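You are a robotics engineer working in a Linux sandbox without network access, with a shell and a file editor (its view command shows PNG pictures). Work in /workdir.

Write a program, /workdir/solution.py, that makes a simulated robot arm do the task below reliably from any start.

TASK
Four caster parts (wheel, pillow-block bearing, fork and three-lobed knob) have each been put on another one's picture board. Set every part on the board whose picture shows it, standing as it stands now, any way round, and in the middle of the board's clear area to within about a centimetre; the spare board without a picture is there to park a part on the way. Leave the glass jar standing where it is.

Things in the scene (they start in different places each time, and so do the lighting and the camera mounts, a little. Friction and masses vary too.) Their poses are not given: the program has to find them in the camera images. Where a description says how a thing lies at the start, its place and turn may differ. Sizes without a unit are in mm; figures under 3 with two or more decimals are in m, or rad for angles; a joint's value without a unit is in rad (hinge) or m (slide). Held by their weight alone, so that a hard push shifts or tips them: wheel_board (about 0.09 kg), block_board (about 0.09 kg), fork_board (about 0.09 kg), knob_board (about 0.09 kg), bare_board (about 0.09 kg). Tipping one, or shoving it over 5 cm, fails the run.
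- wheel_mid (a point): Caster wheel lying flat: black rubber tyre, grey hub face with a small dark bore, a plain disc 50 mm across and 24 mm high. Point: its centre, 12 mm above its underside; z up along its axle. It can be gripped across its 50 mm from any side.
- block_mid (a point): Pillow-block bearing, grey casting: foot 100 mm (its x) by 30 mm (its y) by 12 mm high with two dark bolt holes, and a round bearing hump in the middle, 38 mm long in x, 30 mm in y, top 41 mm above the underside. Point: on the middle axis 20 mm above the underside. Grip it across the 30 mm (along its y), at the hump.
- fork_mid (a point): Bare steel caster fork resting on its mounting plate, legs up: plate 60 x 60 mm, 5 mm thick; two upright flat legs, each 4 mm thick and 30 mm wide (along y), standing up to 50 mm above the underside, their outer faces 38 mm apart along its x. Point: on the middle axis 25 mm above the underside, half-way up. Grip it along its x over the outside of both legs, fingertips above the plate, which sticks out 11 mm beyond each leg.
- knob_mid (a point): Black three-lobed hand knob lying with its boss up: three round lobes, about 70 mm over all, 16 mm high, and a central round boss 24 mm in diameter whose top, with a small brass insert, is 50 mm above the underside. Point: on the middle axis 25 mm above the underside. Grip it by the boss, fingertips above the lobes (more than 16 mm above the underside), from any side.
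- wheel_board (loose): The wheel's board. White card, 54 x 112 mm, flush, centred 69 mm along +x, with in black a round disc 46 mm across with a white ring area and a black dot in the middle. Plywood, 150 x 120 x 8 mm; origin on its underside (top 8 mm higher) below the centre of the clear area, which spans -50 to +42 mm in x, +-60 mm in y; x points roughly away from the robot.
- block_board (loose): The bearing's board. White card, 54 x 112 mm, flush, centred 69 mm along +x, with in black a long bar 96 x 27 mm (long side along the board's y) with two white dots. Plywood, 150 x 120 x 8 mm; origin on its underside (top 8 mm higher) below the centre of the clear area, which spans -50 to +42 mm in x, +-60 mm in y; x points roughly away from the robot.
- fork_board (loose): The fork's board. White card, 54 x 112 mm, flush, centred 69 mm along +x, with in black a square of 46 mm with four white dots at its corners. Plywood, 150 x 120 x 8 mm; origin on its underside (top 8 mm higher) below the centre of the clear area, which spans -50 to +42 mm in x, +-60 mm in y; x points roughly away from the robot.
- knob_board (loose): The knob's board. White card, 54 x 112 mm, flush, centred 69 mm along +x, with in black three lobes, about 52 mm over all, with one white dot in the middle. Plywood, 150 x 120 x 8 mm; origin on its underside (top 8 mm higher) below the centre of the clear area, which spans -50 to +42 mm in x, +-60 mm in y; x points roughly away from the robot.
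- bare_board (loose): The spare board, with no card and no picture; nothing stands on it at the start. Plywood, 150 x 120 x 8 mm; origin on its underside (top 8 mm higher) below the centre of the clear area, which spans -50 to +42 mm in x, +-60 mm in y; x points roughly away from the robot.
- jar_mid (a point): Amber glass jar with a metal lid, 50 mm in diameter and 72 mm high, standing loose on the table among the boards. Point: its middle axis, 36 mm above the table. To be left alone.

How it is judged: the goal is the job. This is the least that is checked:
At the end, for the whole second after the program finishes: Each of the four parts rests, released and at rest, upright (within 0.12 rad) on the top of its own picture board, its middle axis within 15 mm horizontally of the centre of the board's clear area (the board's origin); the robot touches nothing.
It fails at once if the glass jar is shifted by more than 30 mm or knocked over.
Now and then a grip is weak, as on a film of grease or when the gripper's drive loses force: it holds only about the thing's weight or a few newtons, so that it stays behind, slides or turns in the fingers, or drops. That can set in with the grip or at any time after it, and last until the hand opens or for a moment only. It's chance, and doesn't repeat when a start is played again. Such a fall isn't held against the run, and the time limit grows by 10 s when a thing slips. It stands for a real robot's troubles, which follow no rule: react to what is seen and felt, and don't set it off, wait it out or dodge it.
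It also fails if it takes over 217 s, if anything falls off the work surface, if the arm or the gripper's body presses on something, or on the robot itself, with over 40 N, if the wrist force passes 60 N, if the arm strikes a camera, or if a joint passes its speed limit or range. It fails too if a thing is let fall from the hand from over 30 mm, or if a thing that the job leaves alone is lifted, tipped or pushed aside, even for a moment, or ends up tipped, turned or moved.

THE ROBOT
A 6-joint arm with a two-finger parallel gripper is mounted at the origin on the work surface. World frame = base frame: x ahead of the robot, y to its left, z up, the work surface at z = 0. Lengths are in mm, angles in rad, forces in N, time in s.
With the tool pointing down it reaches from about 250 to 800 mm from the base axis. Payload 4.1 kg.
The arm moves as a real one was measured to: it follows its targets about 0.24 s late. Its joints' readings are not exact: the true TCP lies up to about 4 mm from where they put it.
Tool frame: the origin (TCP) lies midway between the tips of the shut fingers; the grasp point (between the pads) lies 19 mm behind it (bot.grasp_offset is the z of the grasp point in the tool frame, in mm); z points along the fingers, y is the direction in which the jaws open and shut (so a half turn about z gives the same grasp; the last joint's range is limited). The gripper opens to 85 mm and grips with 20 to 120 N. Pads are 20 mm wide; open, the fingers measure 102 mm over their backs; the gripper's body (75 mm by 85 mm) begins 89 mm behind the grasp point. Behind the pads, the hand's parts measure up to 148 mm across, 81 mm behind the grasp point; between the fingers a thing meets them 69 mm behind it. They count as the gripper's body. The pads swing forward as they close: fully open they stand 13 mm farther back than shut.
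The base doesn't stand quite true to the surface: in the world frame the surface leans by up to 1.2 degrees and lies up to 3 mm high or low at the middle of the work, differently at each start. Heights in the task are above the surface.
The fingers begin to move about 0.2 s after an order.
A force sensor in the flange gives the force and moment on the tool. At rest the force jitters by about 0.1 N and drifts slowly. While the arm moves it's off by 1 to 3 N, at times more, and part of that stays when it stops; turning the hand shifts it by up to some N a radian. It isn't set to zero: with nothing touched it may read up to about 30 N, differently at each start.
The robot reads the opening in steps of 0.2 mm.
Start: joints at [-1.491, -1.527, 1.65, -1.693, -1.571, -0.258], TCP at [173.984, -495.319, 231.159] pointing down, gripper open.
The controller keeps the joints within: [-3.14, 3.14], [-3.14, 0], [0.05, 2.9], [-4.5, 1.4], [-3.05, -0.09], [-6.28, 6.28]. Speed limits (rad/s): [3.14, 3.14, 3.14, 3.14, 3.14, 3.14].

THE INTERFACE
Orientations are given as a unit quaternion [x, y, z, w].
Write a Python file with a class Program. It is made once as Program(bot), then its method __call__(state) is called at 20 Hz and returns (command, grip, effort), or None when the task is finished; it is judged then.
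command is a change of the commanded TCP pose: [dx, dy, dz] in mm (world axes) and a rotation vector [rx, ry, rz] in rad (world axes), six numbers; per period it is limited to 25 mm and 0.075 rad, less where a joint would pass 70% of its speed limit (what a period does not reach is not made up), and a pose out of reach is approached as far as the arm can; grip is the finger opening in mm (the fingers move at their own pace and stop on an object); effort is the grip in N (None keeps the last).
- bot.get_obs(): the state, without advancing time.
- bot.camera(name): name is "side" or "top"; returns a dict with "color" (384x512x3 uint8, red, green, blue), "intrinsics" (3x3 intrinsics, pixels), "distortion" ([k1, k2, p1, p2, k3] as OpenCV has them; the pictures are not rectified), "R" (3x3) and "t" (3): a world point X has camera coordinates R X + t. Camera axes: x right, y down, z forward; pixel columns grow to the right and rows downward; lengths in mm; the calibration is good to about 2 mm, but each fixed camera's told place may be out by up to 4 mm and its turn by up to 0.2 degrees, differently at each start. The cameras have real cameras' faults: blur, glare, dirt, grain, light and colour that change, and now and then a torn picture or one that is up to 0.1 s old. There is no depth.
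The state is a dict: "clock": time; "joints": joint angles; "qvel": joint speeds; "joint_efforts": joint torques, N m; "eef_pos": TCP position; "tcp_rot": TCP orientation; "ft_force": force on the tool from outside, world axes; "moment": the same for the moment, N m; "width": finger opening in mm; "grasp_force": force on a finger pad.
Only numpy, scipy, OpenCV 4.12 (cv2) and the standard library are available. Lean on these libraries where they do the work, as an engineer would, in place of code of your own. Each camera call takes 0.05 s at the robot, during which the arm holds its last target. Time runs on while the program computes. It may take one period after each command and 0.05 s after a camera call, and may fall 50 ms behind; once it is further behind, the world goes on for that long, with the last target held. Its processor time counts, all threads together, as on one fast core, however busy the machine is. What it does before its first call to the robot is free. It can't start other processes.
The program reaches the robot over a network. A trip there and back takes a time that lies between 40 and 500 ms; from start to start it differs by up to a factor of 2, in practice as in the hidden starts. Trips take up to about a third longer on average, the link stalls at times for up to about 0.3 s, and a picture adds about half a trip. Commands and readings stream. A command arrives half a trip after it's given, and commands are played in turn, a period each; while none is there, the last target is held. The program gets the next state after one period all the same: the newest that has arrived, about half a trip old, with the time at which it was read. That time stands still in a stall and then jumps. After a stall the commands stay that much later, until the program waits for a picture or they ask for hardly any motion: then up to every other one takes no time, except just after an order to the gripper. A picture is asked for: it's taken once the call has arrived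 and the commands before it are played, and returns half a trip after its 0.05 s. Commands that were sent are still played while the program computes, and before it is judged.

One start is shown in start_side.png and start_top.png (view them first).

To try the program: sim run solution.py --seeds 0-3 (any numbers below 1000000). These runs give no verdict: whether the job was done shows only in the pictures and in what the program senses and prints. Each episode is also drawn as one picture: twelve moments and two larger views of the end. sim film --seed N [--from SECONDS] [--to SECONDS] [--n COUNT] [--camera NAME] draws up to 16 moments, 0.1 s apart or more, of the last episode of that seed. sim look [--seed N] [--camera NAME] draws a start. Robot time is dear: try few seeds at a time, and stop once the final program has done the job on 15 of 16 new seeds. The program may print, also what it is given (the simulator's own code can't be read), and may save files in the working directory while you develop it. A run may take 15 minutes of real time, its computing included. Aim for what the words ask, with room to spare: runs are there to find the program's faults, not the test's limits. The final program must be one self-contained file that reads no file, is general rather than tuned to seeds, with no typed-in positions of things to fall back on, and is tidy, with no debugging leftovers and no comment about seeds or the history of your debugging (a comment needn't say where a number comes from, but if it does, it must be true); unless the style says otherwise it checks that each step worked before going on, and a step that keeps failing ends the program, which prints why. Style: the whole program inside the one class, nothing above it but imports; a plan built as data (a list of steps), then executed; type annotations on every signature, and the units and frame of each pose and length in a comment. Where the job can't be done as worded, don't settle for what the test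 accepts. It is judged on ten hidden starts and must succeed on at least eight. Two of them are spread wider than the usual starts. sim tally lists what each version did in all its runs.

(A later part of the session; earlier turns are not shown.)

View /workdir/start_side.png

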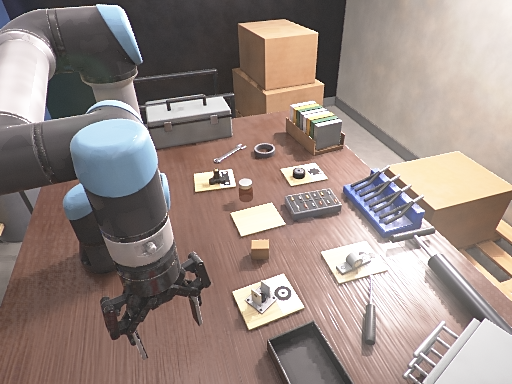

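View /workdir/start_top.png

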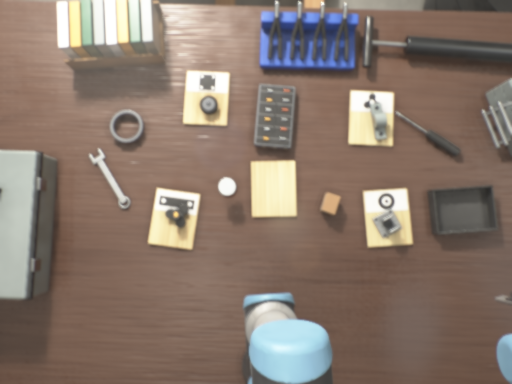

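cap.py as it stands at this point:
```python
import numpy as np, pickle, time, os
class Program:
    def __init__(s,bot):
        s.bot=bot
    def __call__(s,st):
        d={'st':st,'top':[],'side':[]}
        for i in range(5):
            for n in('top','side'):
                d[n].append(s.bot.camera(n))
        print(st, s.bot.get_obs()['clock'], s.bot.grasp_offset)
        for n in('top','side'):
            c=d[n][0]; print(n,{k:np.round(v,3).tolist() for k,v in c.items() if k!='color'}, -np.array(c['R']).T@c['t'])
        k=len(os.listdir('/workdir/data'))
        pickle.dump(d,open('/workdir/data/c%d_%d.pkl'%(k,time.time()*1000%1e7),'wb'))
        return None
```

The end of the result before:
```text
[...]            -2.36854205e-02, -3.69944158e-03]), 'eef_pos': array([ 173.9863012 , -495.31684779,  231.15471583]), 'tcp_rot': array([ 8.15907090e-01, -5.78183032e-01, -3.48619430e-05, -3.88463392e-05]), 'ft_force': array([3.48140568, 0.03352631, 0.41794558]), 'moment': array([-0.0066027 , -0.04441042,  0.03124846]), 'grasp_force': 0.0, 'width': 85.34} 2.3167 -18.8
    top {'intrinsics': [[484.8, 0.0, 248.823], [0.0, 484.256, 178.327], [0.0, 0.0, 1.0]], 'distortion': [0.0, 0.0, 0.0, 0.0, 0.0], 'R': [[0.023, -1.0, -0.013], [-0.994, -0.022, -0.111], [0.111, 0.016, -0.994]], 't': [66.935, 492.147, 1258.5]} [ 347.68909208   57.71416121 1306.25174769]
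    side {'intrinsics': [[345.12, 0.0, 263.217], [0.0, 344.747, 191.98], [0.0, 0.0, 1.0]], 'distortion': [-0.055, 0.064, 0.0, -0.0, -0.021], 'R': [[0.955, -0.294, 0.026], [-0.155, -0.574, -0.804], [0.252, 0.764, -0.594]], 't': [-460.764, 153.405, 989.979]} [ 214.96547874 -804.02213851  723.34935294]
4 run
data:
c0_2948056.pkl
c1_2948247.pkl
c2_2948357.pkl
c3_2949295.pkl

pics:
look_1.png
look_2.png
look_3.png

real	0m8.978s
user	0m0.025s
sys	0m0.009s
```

```bash
cd /workdir; rm data/*; cat > cap.py <<'E'
import numpy as np, pickle
class Program:
    def __init__(s,bot):
        s.bot=bot
    def __call__(s,st):
        d={'st':st,'top':[],'side':[]}
        for n in('top','side','top','top','side'):
            d[n].append(s.bot.camera(n))
        k='%d'%(abs(d['top'][0]['t'][0])*1000)
        print('KEY',k,s.bot.get_obs()['clock'])
        pickle.dump(d,open('/workdir/data/k%s.pkl'%k,'wb'))
        return None
E
cat > docap.sh <<'E'
sim run cap.py --seeds $1 | awk '/^seed/{s=$2; sub(":","",s)} /KEY/{print s,$2,$3; system("mv data/k"$2".pkl data/s"s".pkl")}'
E
bash docap.sh 0-23; ls data
cat > rect.py <<'E'
import numpy as np, cv2, pickle,sys
def proj(c,P):
    P=np.asarray(P,float)
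    return cv2.projectPoints(P.reshape(-1,3),cv2.Rodrigues(np.array(c['R']))[0],np.array(c['t'],float),np.array(c['intrinsics']),np.array(c['distortion'],float))[0].reshape(P.shape[:-1]+(2,))
def rect(c,z=8,s=1.0):
    x=np.arange(850,250,-s);y=np.arange(520,-480,-s)
    X,Y=np.meshgrid(x,y,indexing='ij')
    uv=proj(c,np.stack([X,Y,0*X+z],-1)).astype(np.float32)
    return cv2.remap(c['color'],uv[...,0],uv[...,1],cv2.INTER_CUBIC)
if __name__=='__main__':
    rows=[]
    for s in sys.argv[1:]:
        d=pickle.load(open(f'data/s{s}.pkl','rb'))
        rows.append(np.hstack([rect(d['top'][0]),rect(d['side'][0])]))
    cv2.imwrite('o.png',np.vstack(rows)[...,::-1])
E
python3 rect.py 0 1 2
```

View /workdir/o.png

```text
0 54186 1.525
1 74194 1.2083
2 43951 1.575
3 66934 1.1
4 63571 1.15
5 61731 1.0417
6 42940 1.8083
7 60933 1.4667
8 32566 1.3167
9 71049 1.05
10 35099 1.1
11 76378 1.25
12 50739 1.0667
13 67895 1.3167
14 42855 1.0917
15 68598 1.4833
16 80956 1.4917
17 71258 1.2833
18 61961 1.8
19 49914 1.4083
20 42407 1.1
21 55996 1.1667
22 77074 1.4917
23 48516 1.175
s0.pkl
s1.pkl
s10.pkl
s11.pkl
s12.pkl
s13.pkl
s14.pkl
s15.pkl
s16.pkl
s17.pkl
s18.pkl
s19.pkl
s2.pkl
s20.pkl
s21.pkl
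s22.pkl
s23.pkl
s3.pkl
s4.pkl
s5.pkl
s6.pkl
s7.pkl
s8.pkl
s9.pkl
```

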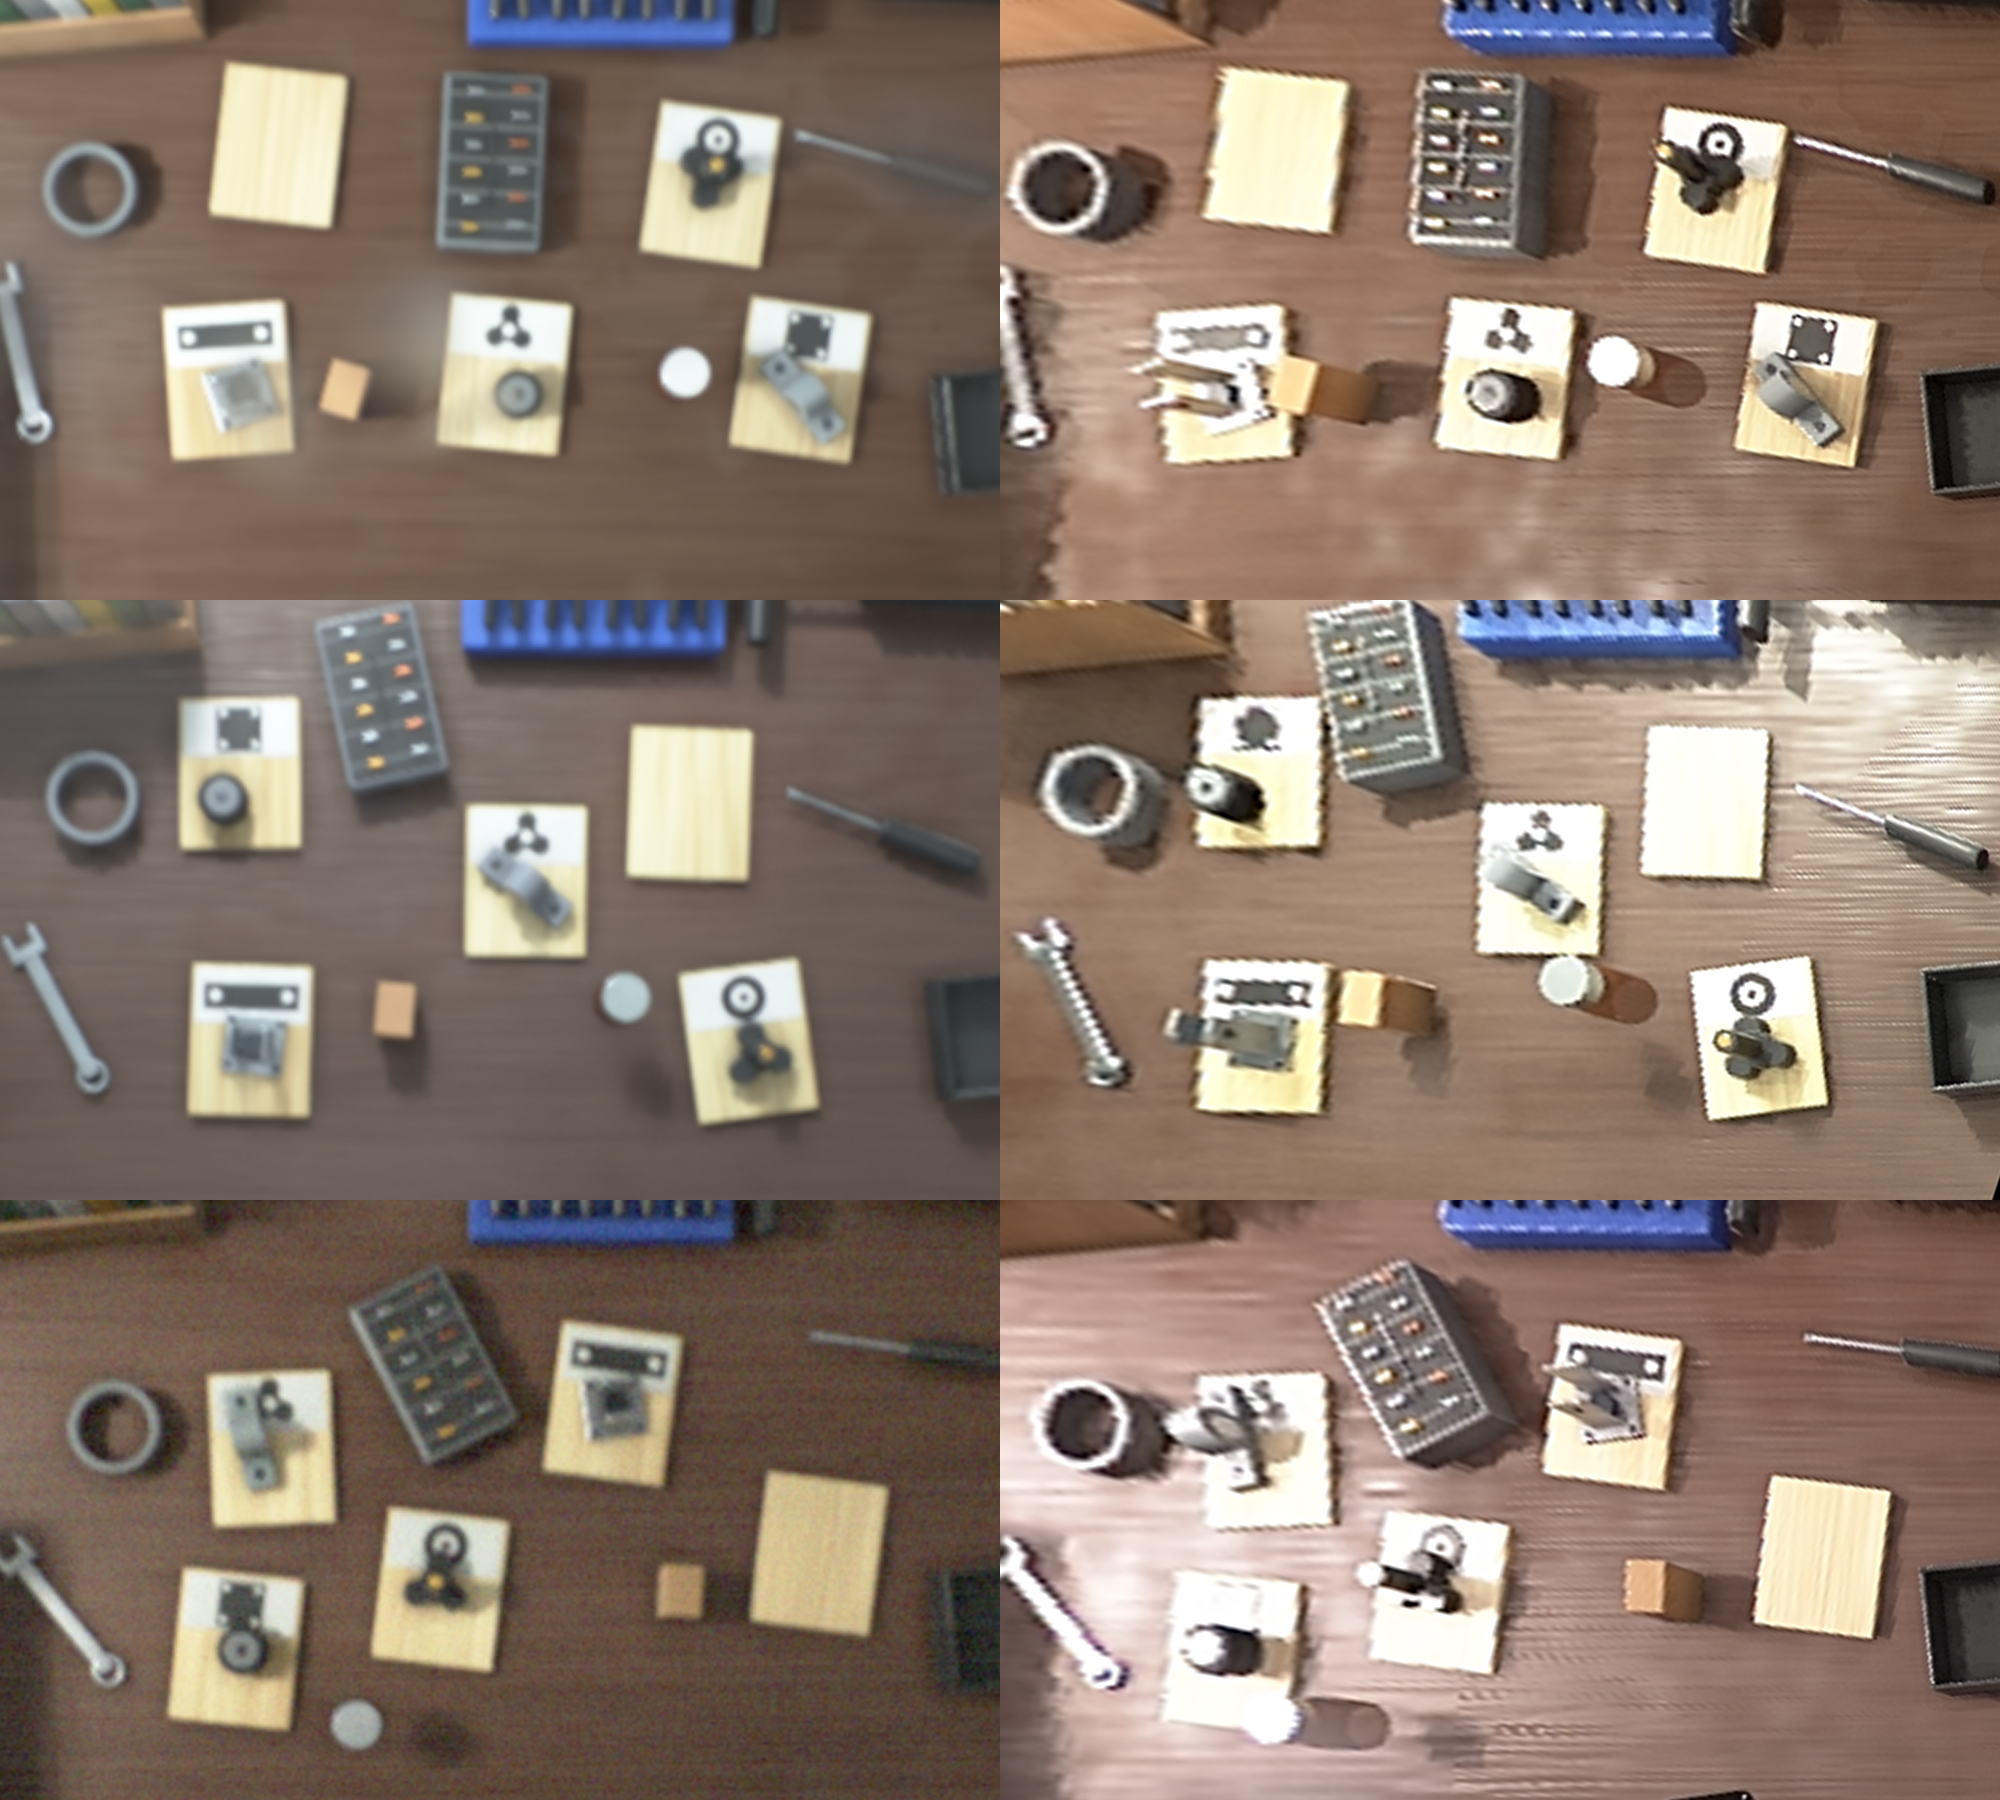

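```bash
cd /workdir; cat > m.py <<'E'
from rect import *
for o,r in (('o1',range(3,13)),('o2',range(13,23))):
    ims=[rect(pickle.load(open(f'data/s{s}.pkl','rb'))['top'][0],s=1.25) for s in r]
    for i,s in zip(ims,r): cv2.putText(i,str(s),(10,460),0,1,(255,255,255),2)
    cv2.imwrite(o+'.png',np.vstack([np.hstack(ims[i:i+2]) for i in range(0,10,2)])[...,::-1])
E
python3 m.py
```

View /workdir/o1.png

View /workdir/o2.png

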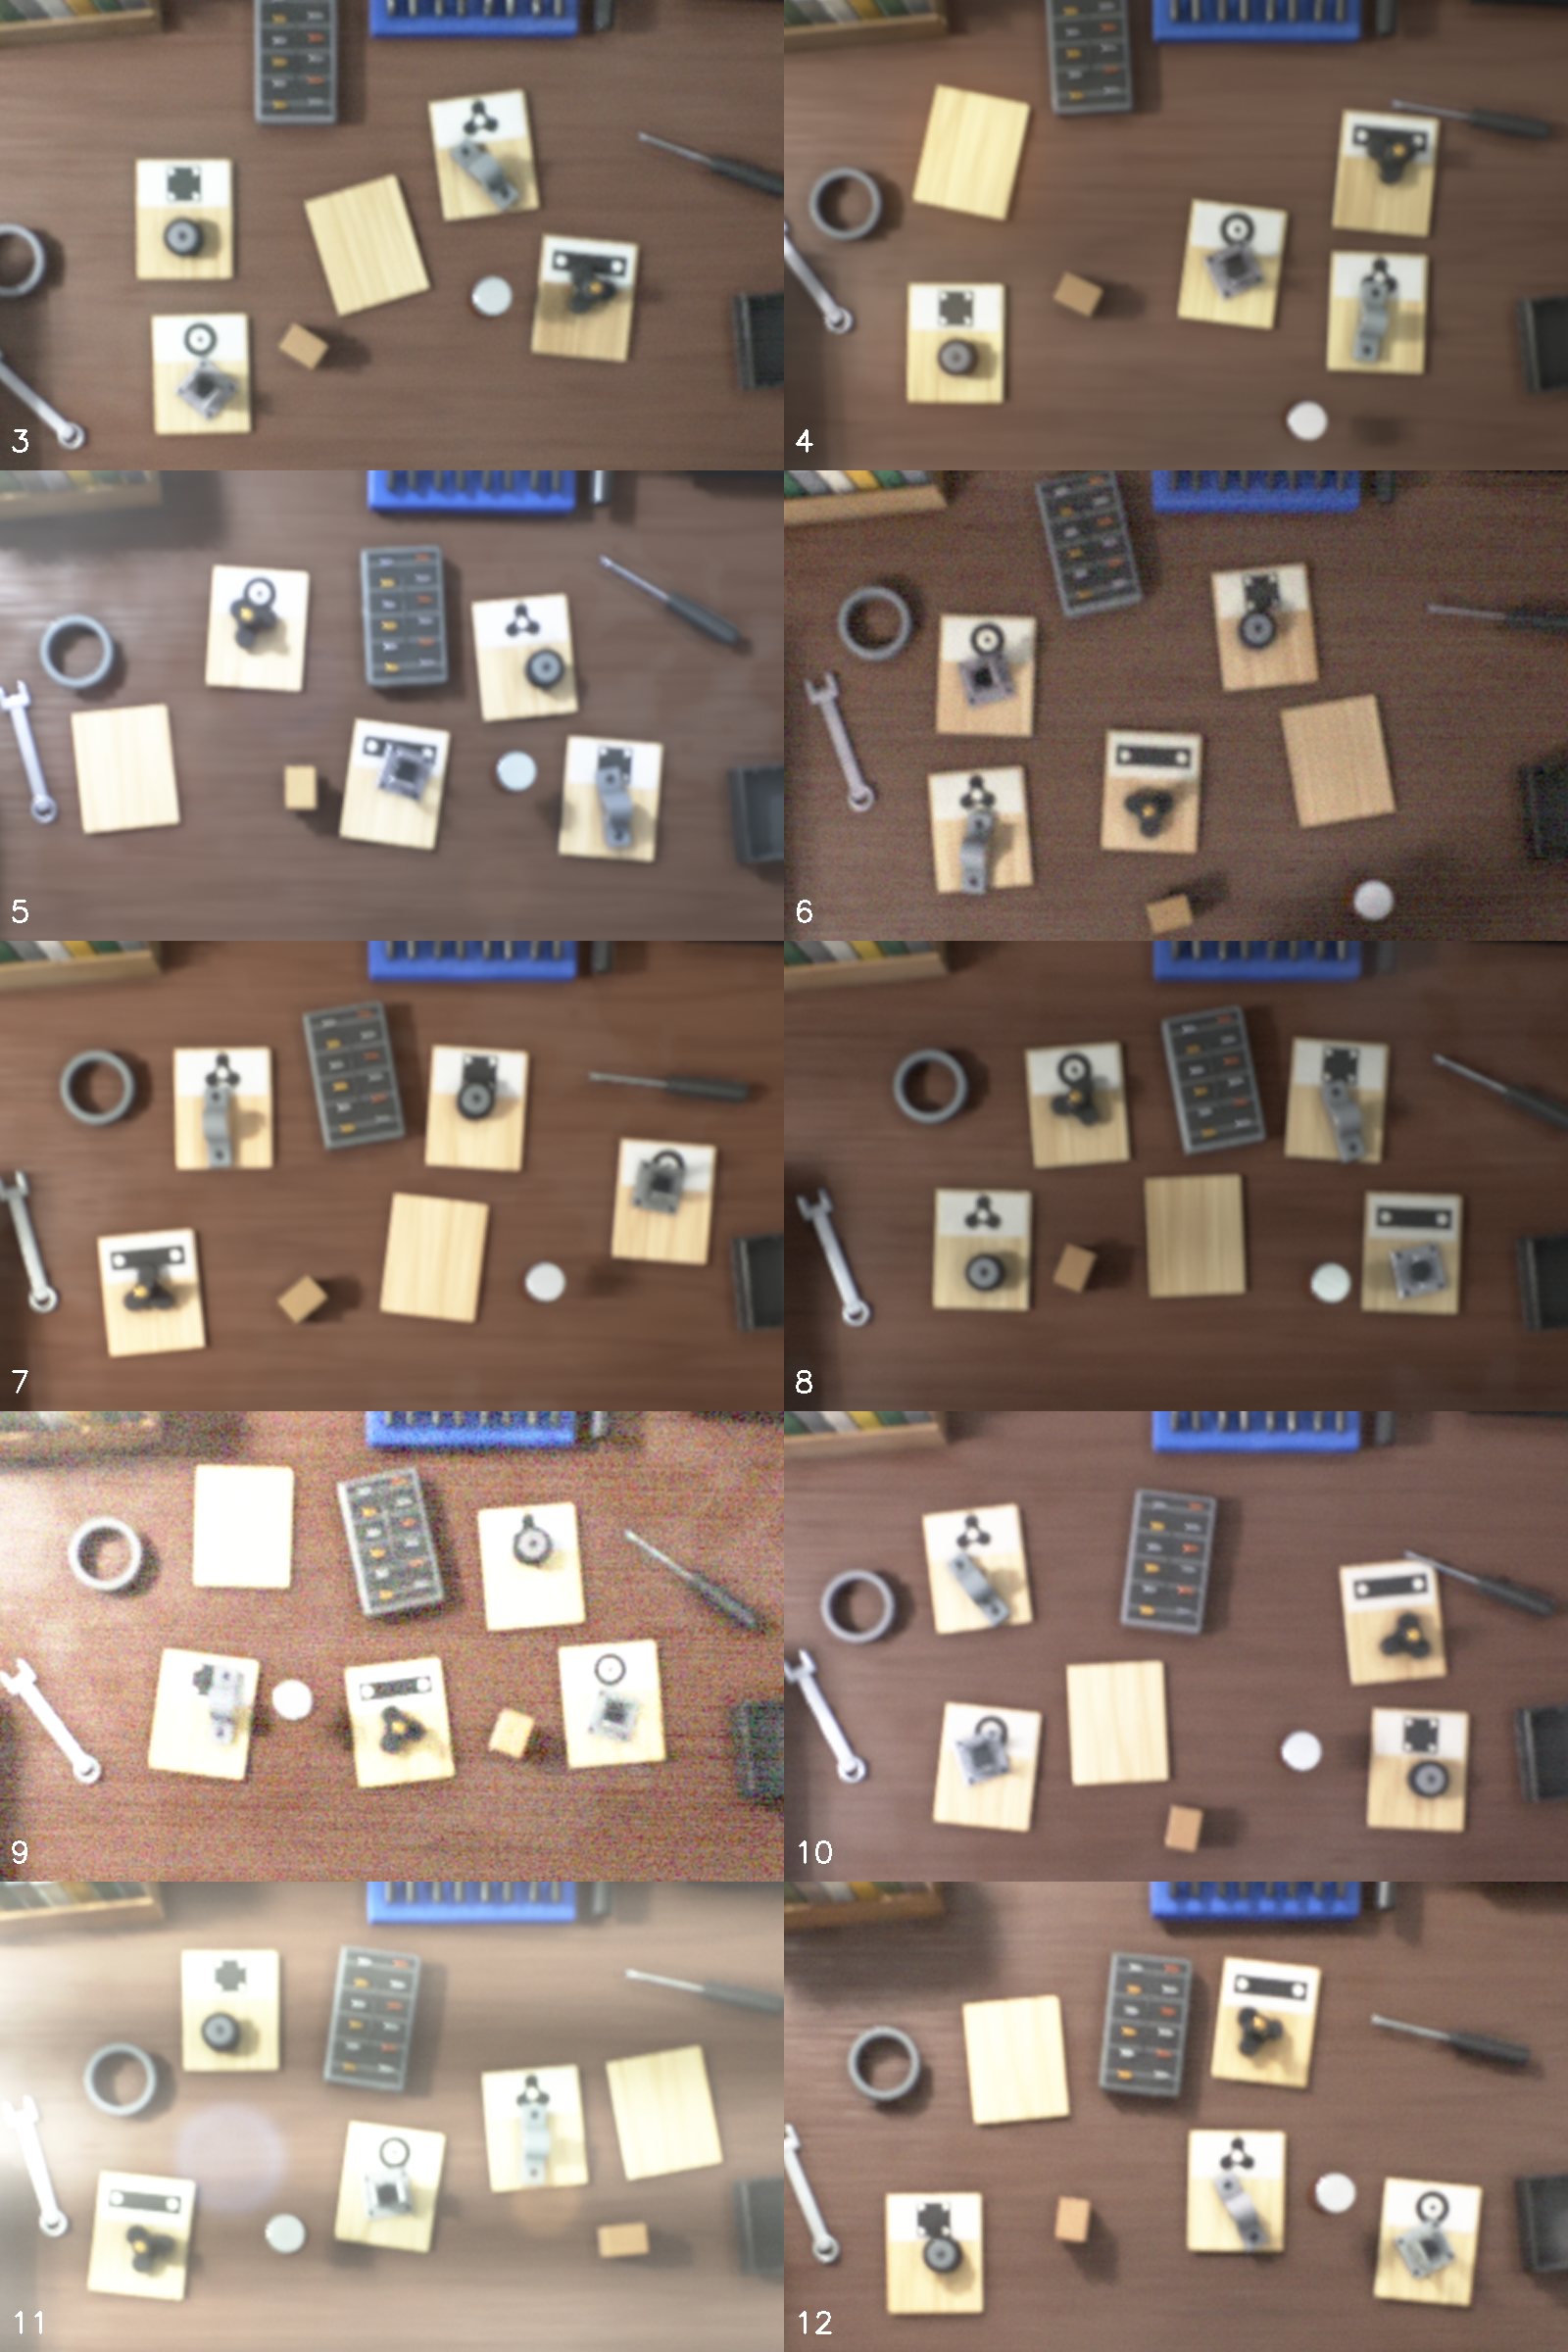

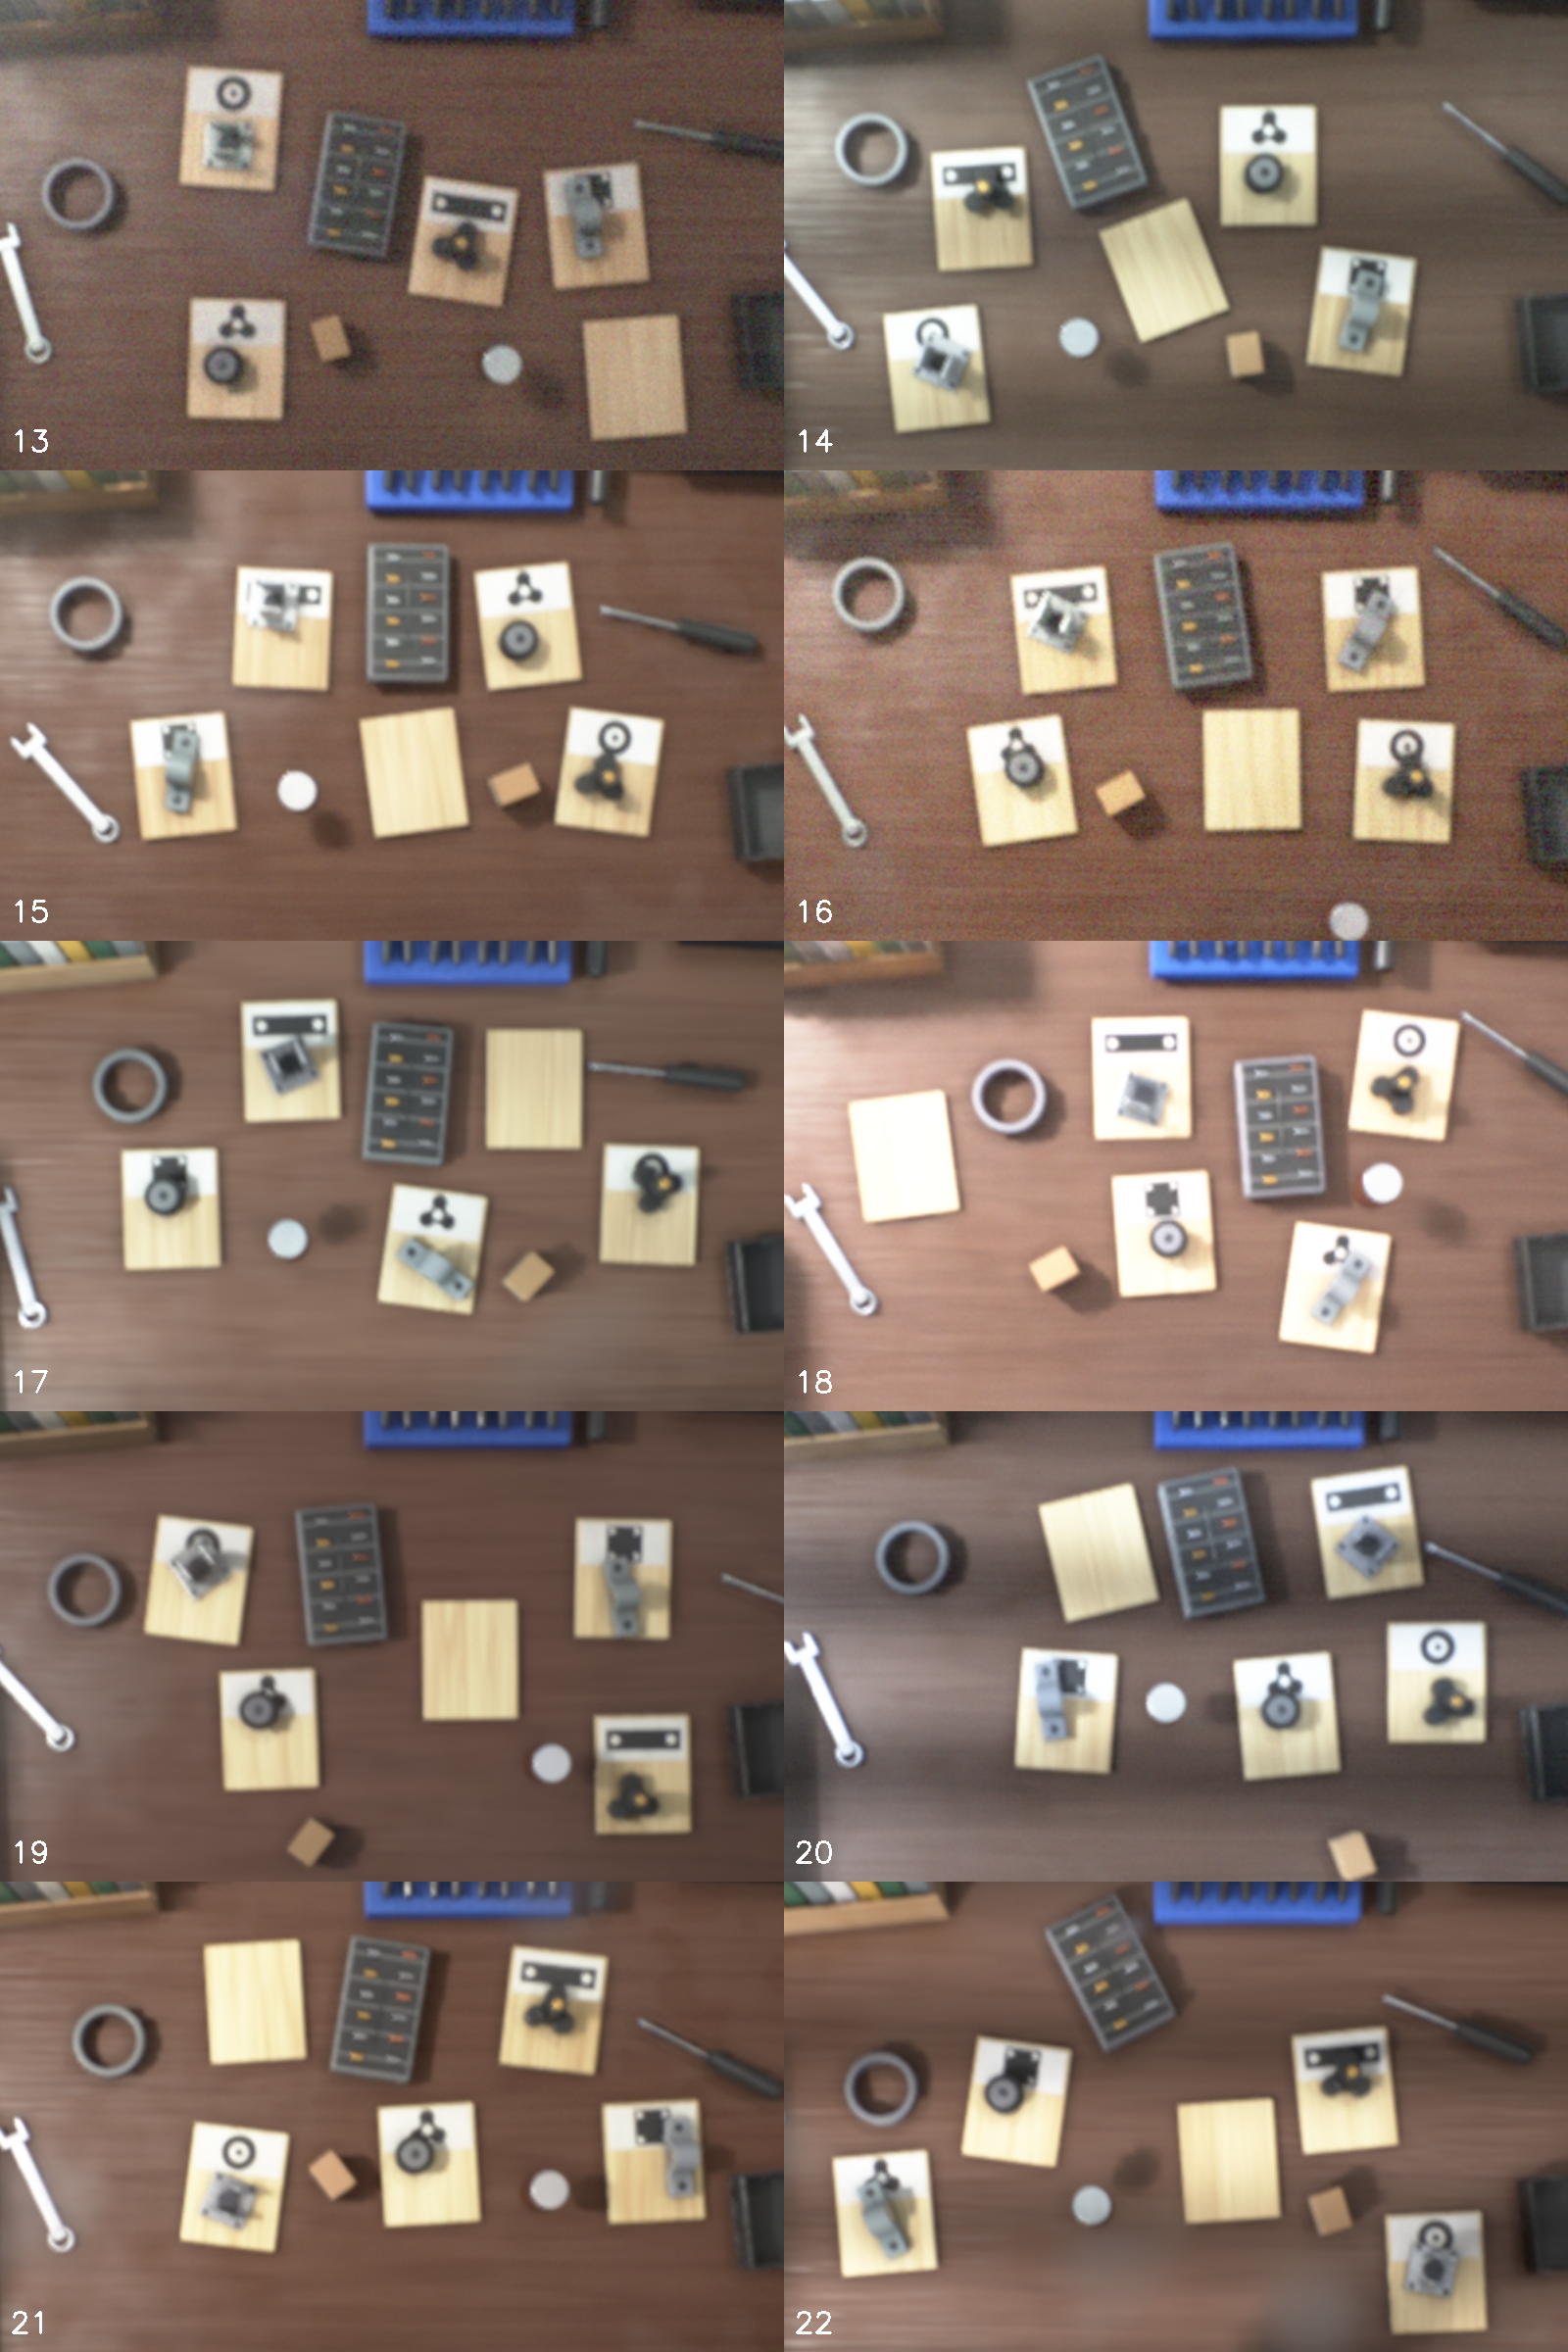

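```bash
cd /workdir; cat > bd.py <<'E'
from rect import *
import time
def grid(c,x,y,z):
    X,Y=np.meshgrid(x,y,indexing='ij')
    P=np.stack([X,Y,0*X+z],-1)
    uv=proj(c,P).astype(np.float32)
    return cv2.remap(c['color'].astype(np.float32),uv[...,0],uv[...,1],cv2.INTER_LINEAR,borderMode=cv2.BORDER_REPLICATE)
def boards(c):
    s=3.
    x=np.arange(180,900,s);y=np.arange(-600,600,s)
    im=grid(c,x,y,8)
    g=im[...,1]
    best=np.full(g.shape,-1e9,np.float32);ang=np.zeros(g.shape)
    u=np.arange(-40,41)*s;U,V=np.meshgrid(u,u,indexing='ij')
    for a in np.radians(np.arange(-45,46,3)):
        p=U*np.cos(a)+V*np.sin(a);q=-U*np.sin(a)+V*np.cos(a)
        dp=np.abs(p)-75;dq=np.abs(q)-60
        sc=[]
        for sel,d in(((p>0)&(dq<-4),dp),((p<0)&(dq<-4),dp),((q>0)&(dp<-4),dq),((q<0)&(dp<-4),dq)):
            k=(sel*(-d)*np.exp(-d*d/50)).astype(np.float32);kp=np.maximum(k,0);kn=np.maximum(-k,0)
            sc.append(cv2.filter2D(g,-1,kp/kp.sum()-kn/kn.sum()))
        sc=np.array(sc);sc=sc.min(0)*.5+sc.mean(0)*.5
        m=sc>best;best[m]=sc[m];ang[m]=a
    out=[]
    for k in range(6):
        i,j=np.unravel_index(best.argmax(),best.shape)
        out.append((x[i],y[j],ang[i,j],best[i,j]))
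        cv2.circle(best,(j,i),35,-1e9,-1)
    return out
if __name__=='__main__':
  B={}
  for s in range(24):
    d=pickle.load(open(f'data/s{s}.pkl','rb'));t=time.time()
    B[s]=b=boards(d['top'][0]);print(s,np.round([k[3] for k in b]),round(time.time()-t,2))
  pickle.dump(B,open('B.pkl','wb'))
E
python3 bd.py
cat > z.py <<'E'
from rect import *
B=pickle.load(open('B.pkl','rb'))
rows=[]
for s in map(int,sys.argv[1:]):
    d=pickle.load(open(f'data/s{s}.pkl','rb'))
    for n in('top','side'):
        c=d[n][0];r=[]
        im=np.mean([k['color'] for k in d[n]],0).astype(np.uint8)
        for b in B[s][1:5]:
            uv=proj(c,[b[0],b[1],20]);w=64
            r.append(cv2.resize(cv2.getRectSubPix(im,(w,w),tuple(np.round(uv)+.5)),None,fx=6,fy=6,interpolation=cv2.INTER_CUBIC))
        rows.append(np.hstack(r))
cv2.imwrite('o.png',np.vstack(rows)[...,::-1])
E
python3 z.py 3 8 10
```

View /workdir/o.png

```text
0 [125. 123. 108.  99.  97.  29.] 0.71
1 [122. 121. 118. 114.  98.  28.] 0.7
2 [118. 116. 110. 109. 105.  28.] 0.68
3 [115. 111. 106.  97.  96.  27.] 0.69
4 [117. 114. 110. 100.  94.  30.] 0.63
5 [128. 114. 113. 110. 110.  20.] 0.7
6 [96. 96. 86. 86. 79. 24.] 0.71
7 [125. 123. 121. 117. 110.  22.] 0.72
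8 [101.  91.  84.  77.  75.  24.] 0.7
9 [104. 102. 101.  92.  83.  21.] 0.7
10 [129. 121. 113. 108. 105.  30.] 0.71
11 [83. 78. 78. 65. 58. 24.] 0.65
12 [126. 123. 123. 117. 117.  27.] 0.69
13 [95. 89. 82. 79. 75. 21.] 0.68
14 [110. 103. 103.  92.  90.  41.] 0.69
15 [122. 120. 116. 110. 107.  25.] 0.68
16 [124. 122. 116. 111. 108.  29.] 0.69
17 [113. 107. 104. 100.  99.  23.] 0.69
18 [112. 107. 105.  99.  72.  28.] 0.66
19 [120. 117. 116.  91.  90.  25.] 0.7
20 [122. 114. 113. 112.  99.  32.] 0.69
21 [129. 127. 126. 113.  95.  26.] 0.68
22 [116. 115. 113. 111.  93.  28.] 0.69
23 [115. 113. 112.  86.  86.  30.] 0.68
```

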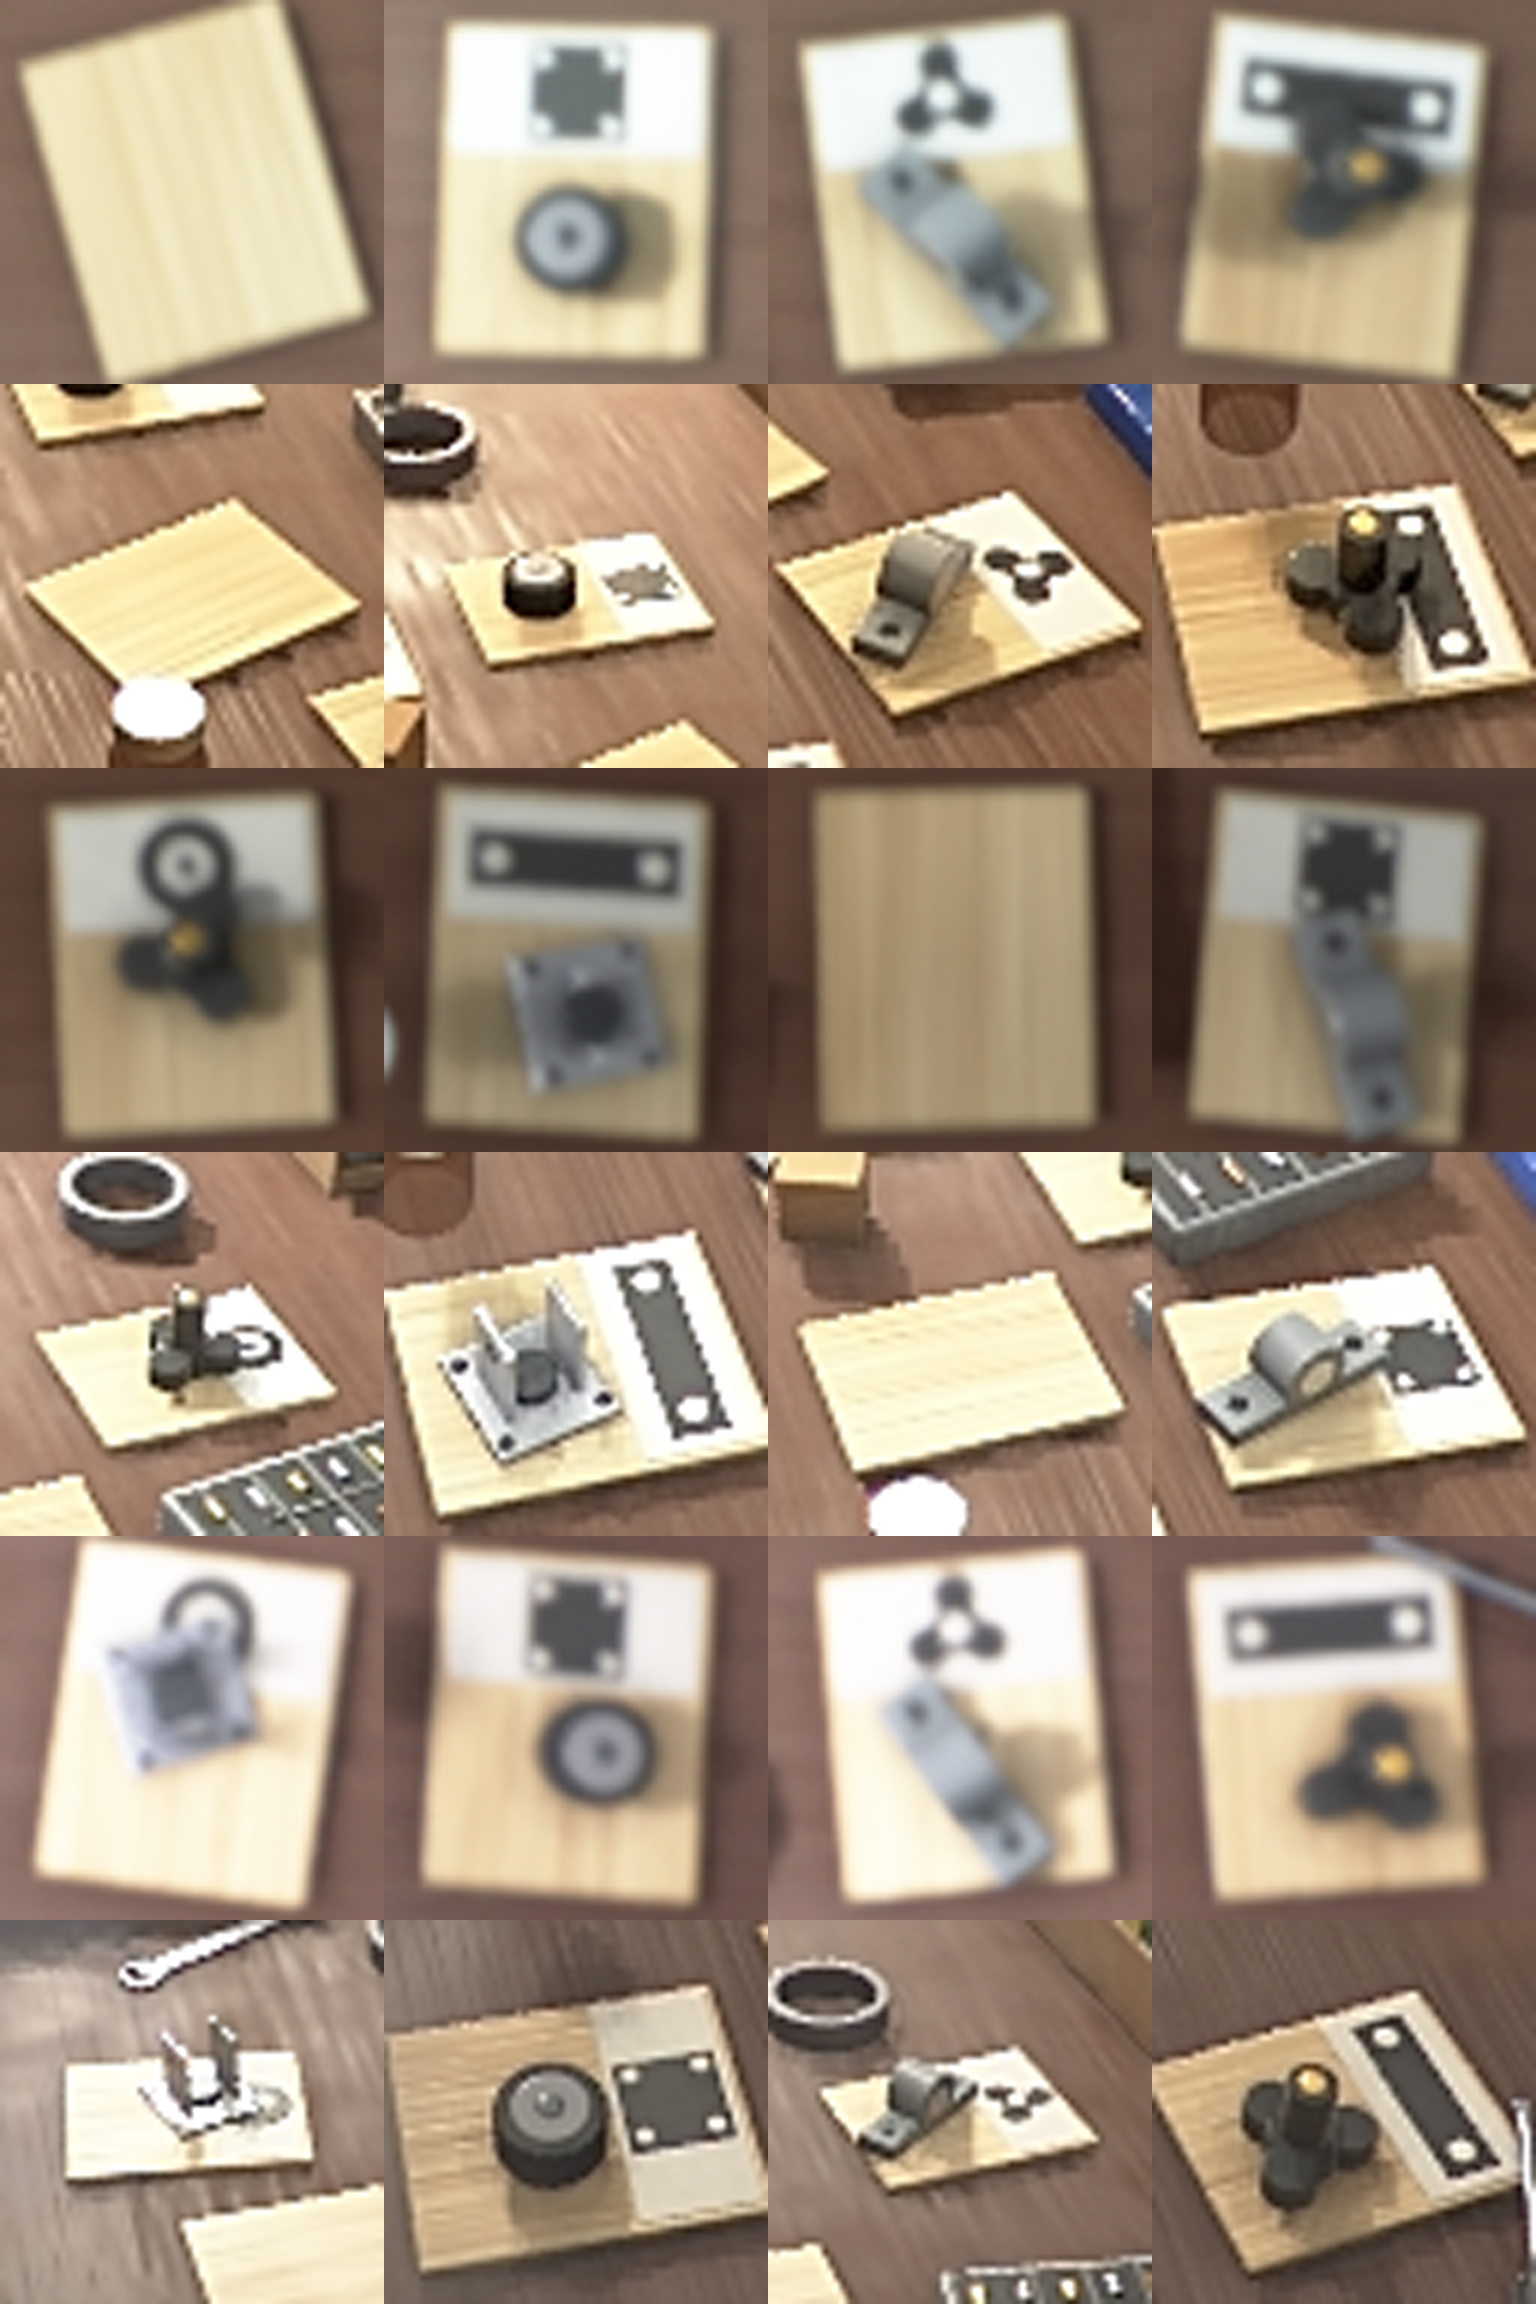

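```bash
cd /workdir; cat > avg.py <<'E'
from rect import *
from scipy.cluster.vq import kmeans2
B=pickle.load(open('B.pkl','rb'))
ims=[]
for s in range(24):
    d=pickle.load(open(f'data/s{s}.pkl','rb'));c=d['top'][0]
    for b in B[s][:5]:
        U,V=np.meshgrid(np.arange(110,-60,-.5),np.arange(70,-70,-.5),indexing='ij');U=U-25
        a=b[2];P=np.stack([b[0]+U*np.cos(a)-V*np.sin(a),b[1]+U*np.sin(a)+V*np.cos(a),0*U+8],-1)
        uv=proj(c,P).astype(np.float32)
        ims.append(cv2.remap(c['color'],uv[...,0],uv[...,1],cv2.INTER_CUBIC).astype(float))
ims=np.array(ims);f=ims[:,30:95,30:250,1].reshape(len(ims),-1);f=f/np.percentile(f,90,axis=1)[:,None]
best=min((kmeans2(f,5,minit='++',seed=k) for k in range(10)),key=lambda r:((f-r[0][r[1]])**2).sum())
o=np.hstack([np.median(ims[best[1]==k],0) for k in range(5)]).astype(np.uint8)
o[::20,::2]=[255,0,0];o[::2,::20]=[255,0,0]
cv2.imwrite('o.png',cv2.resize(o[...,::-1],None,fx=1.4,fy=1.4))
E
python3 avg.py
```

View /workdir/o.png

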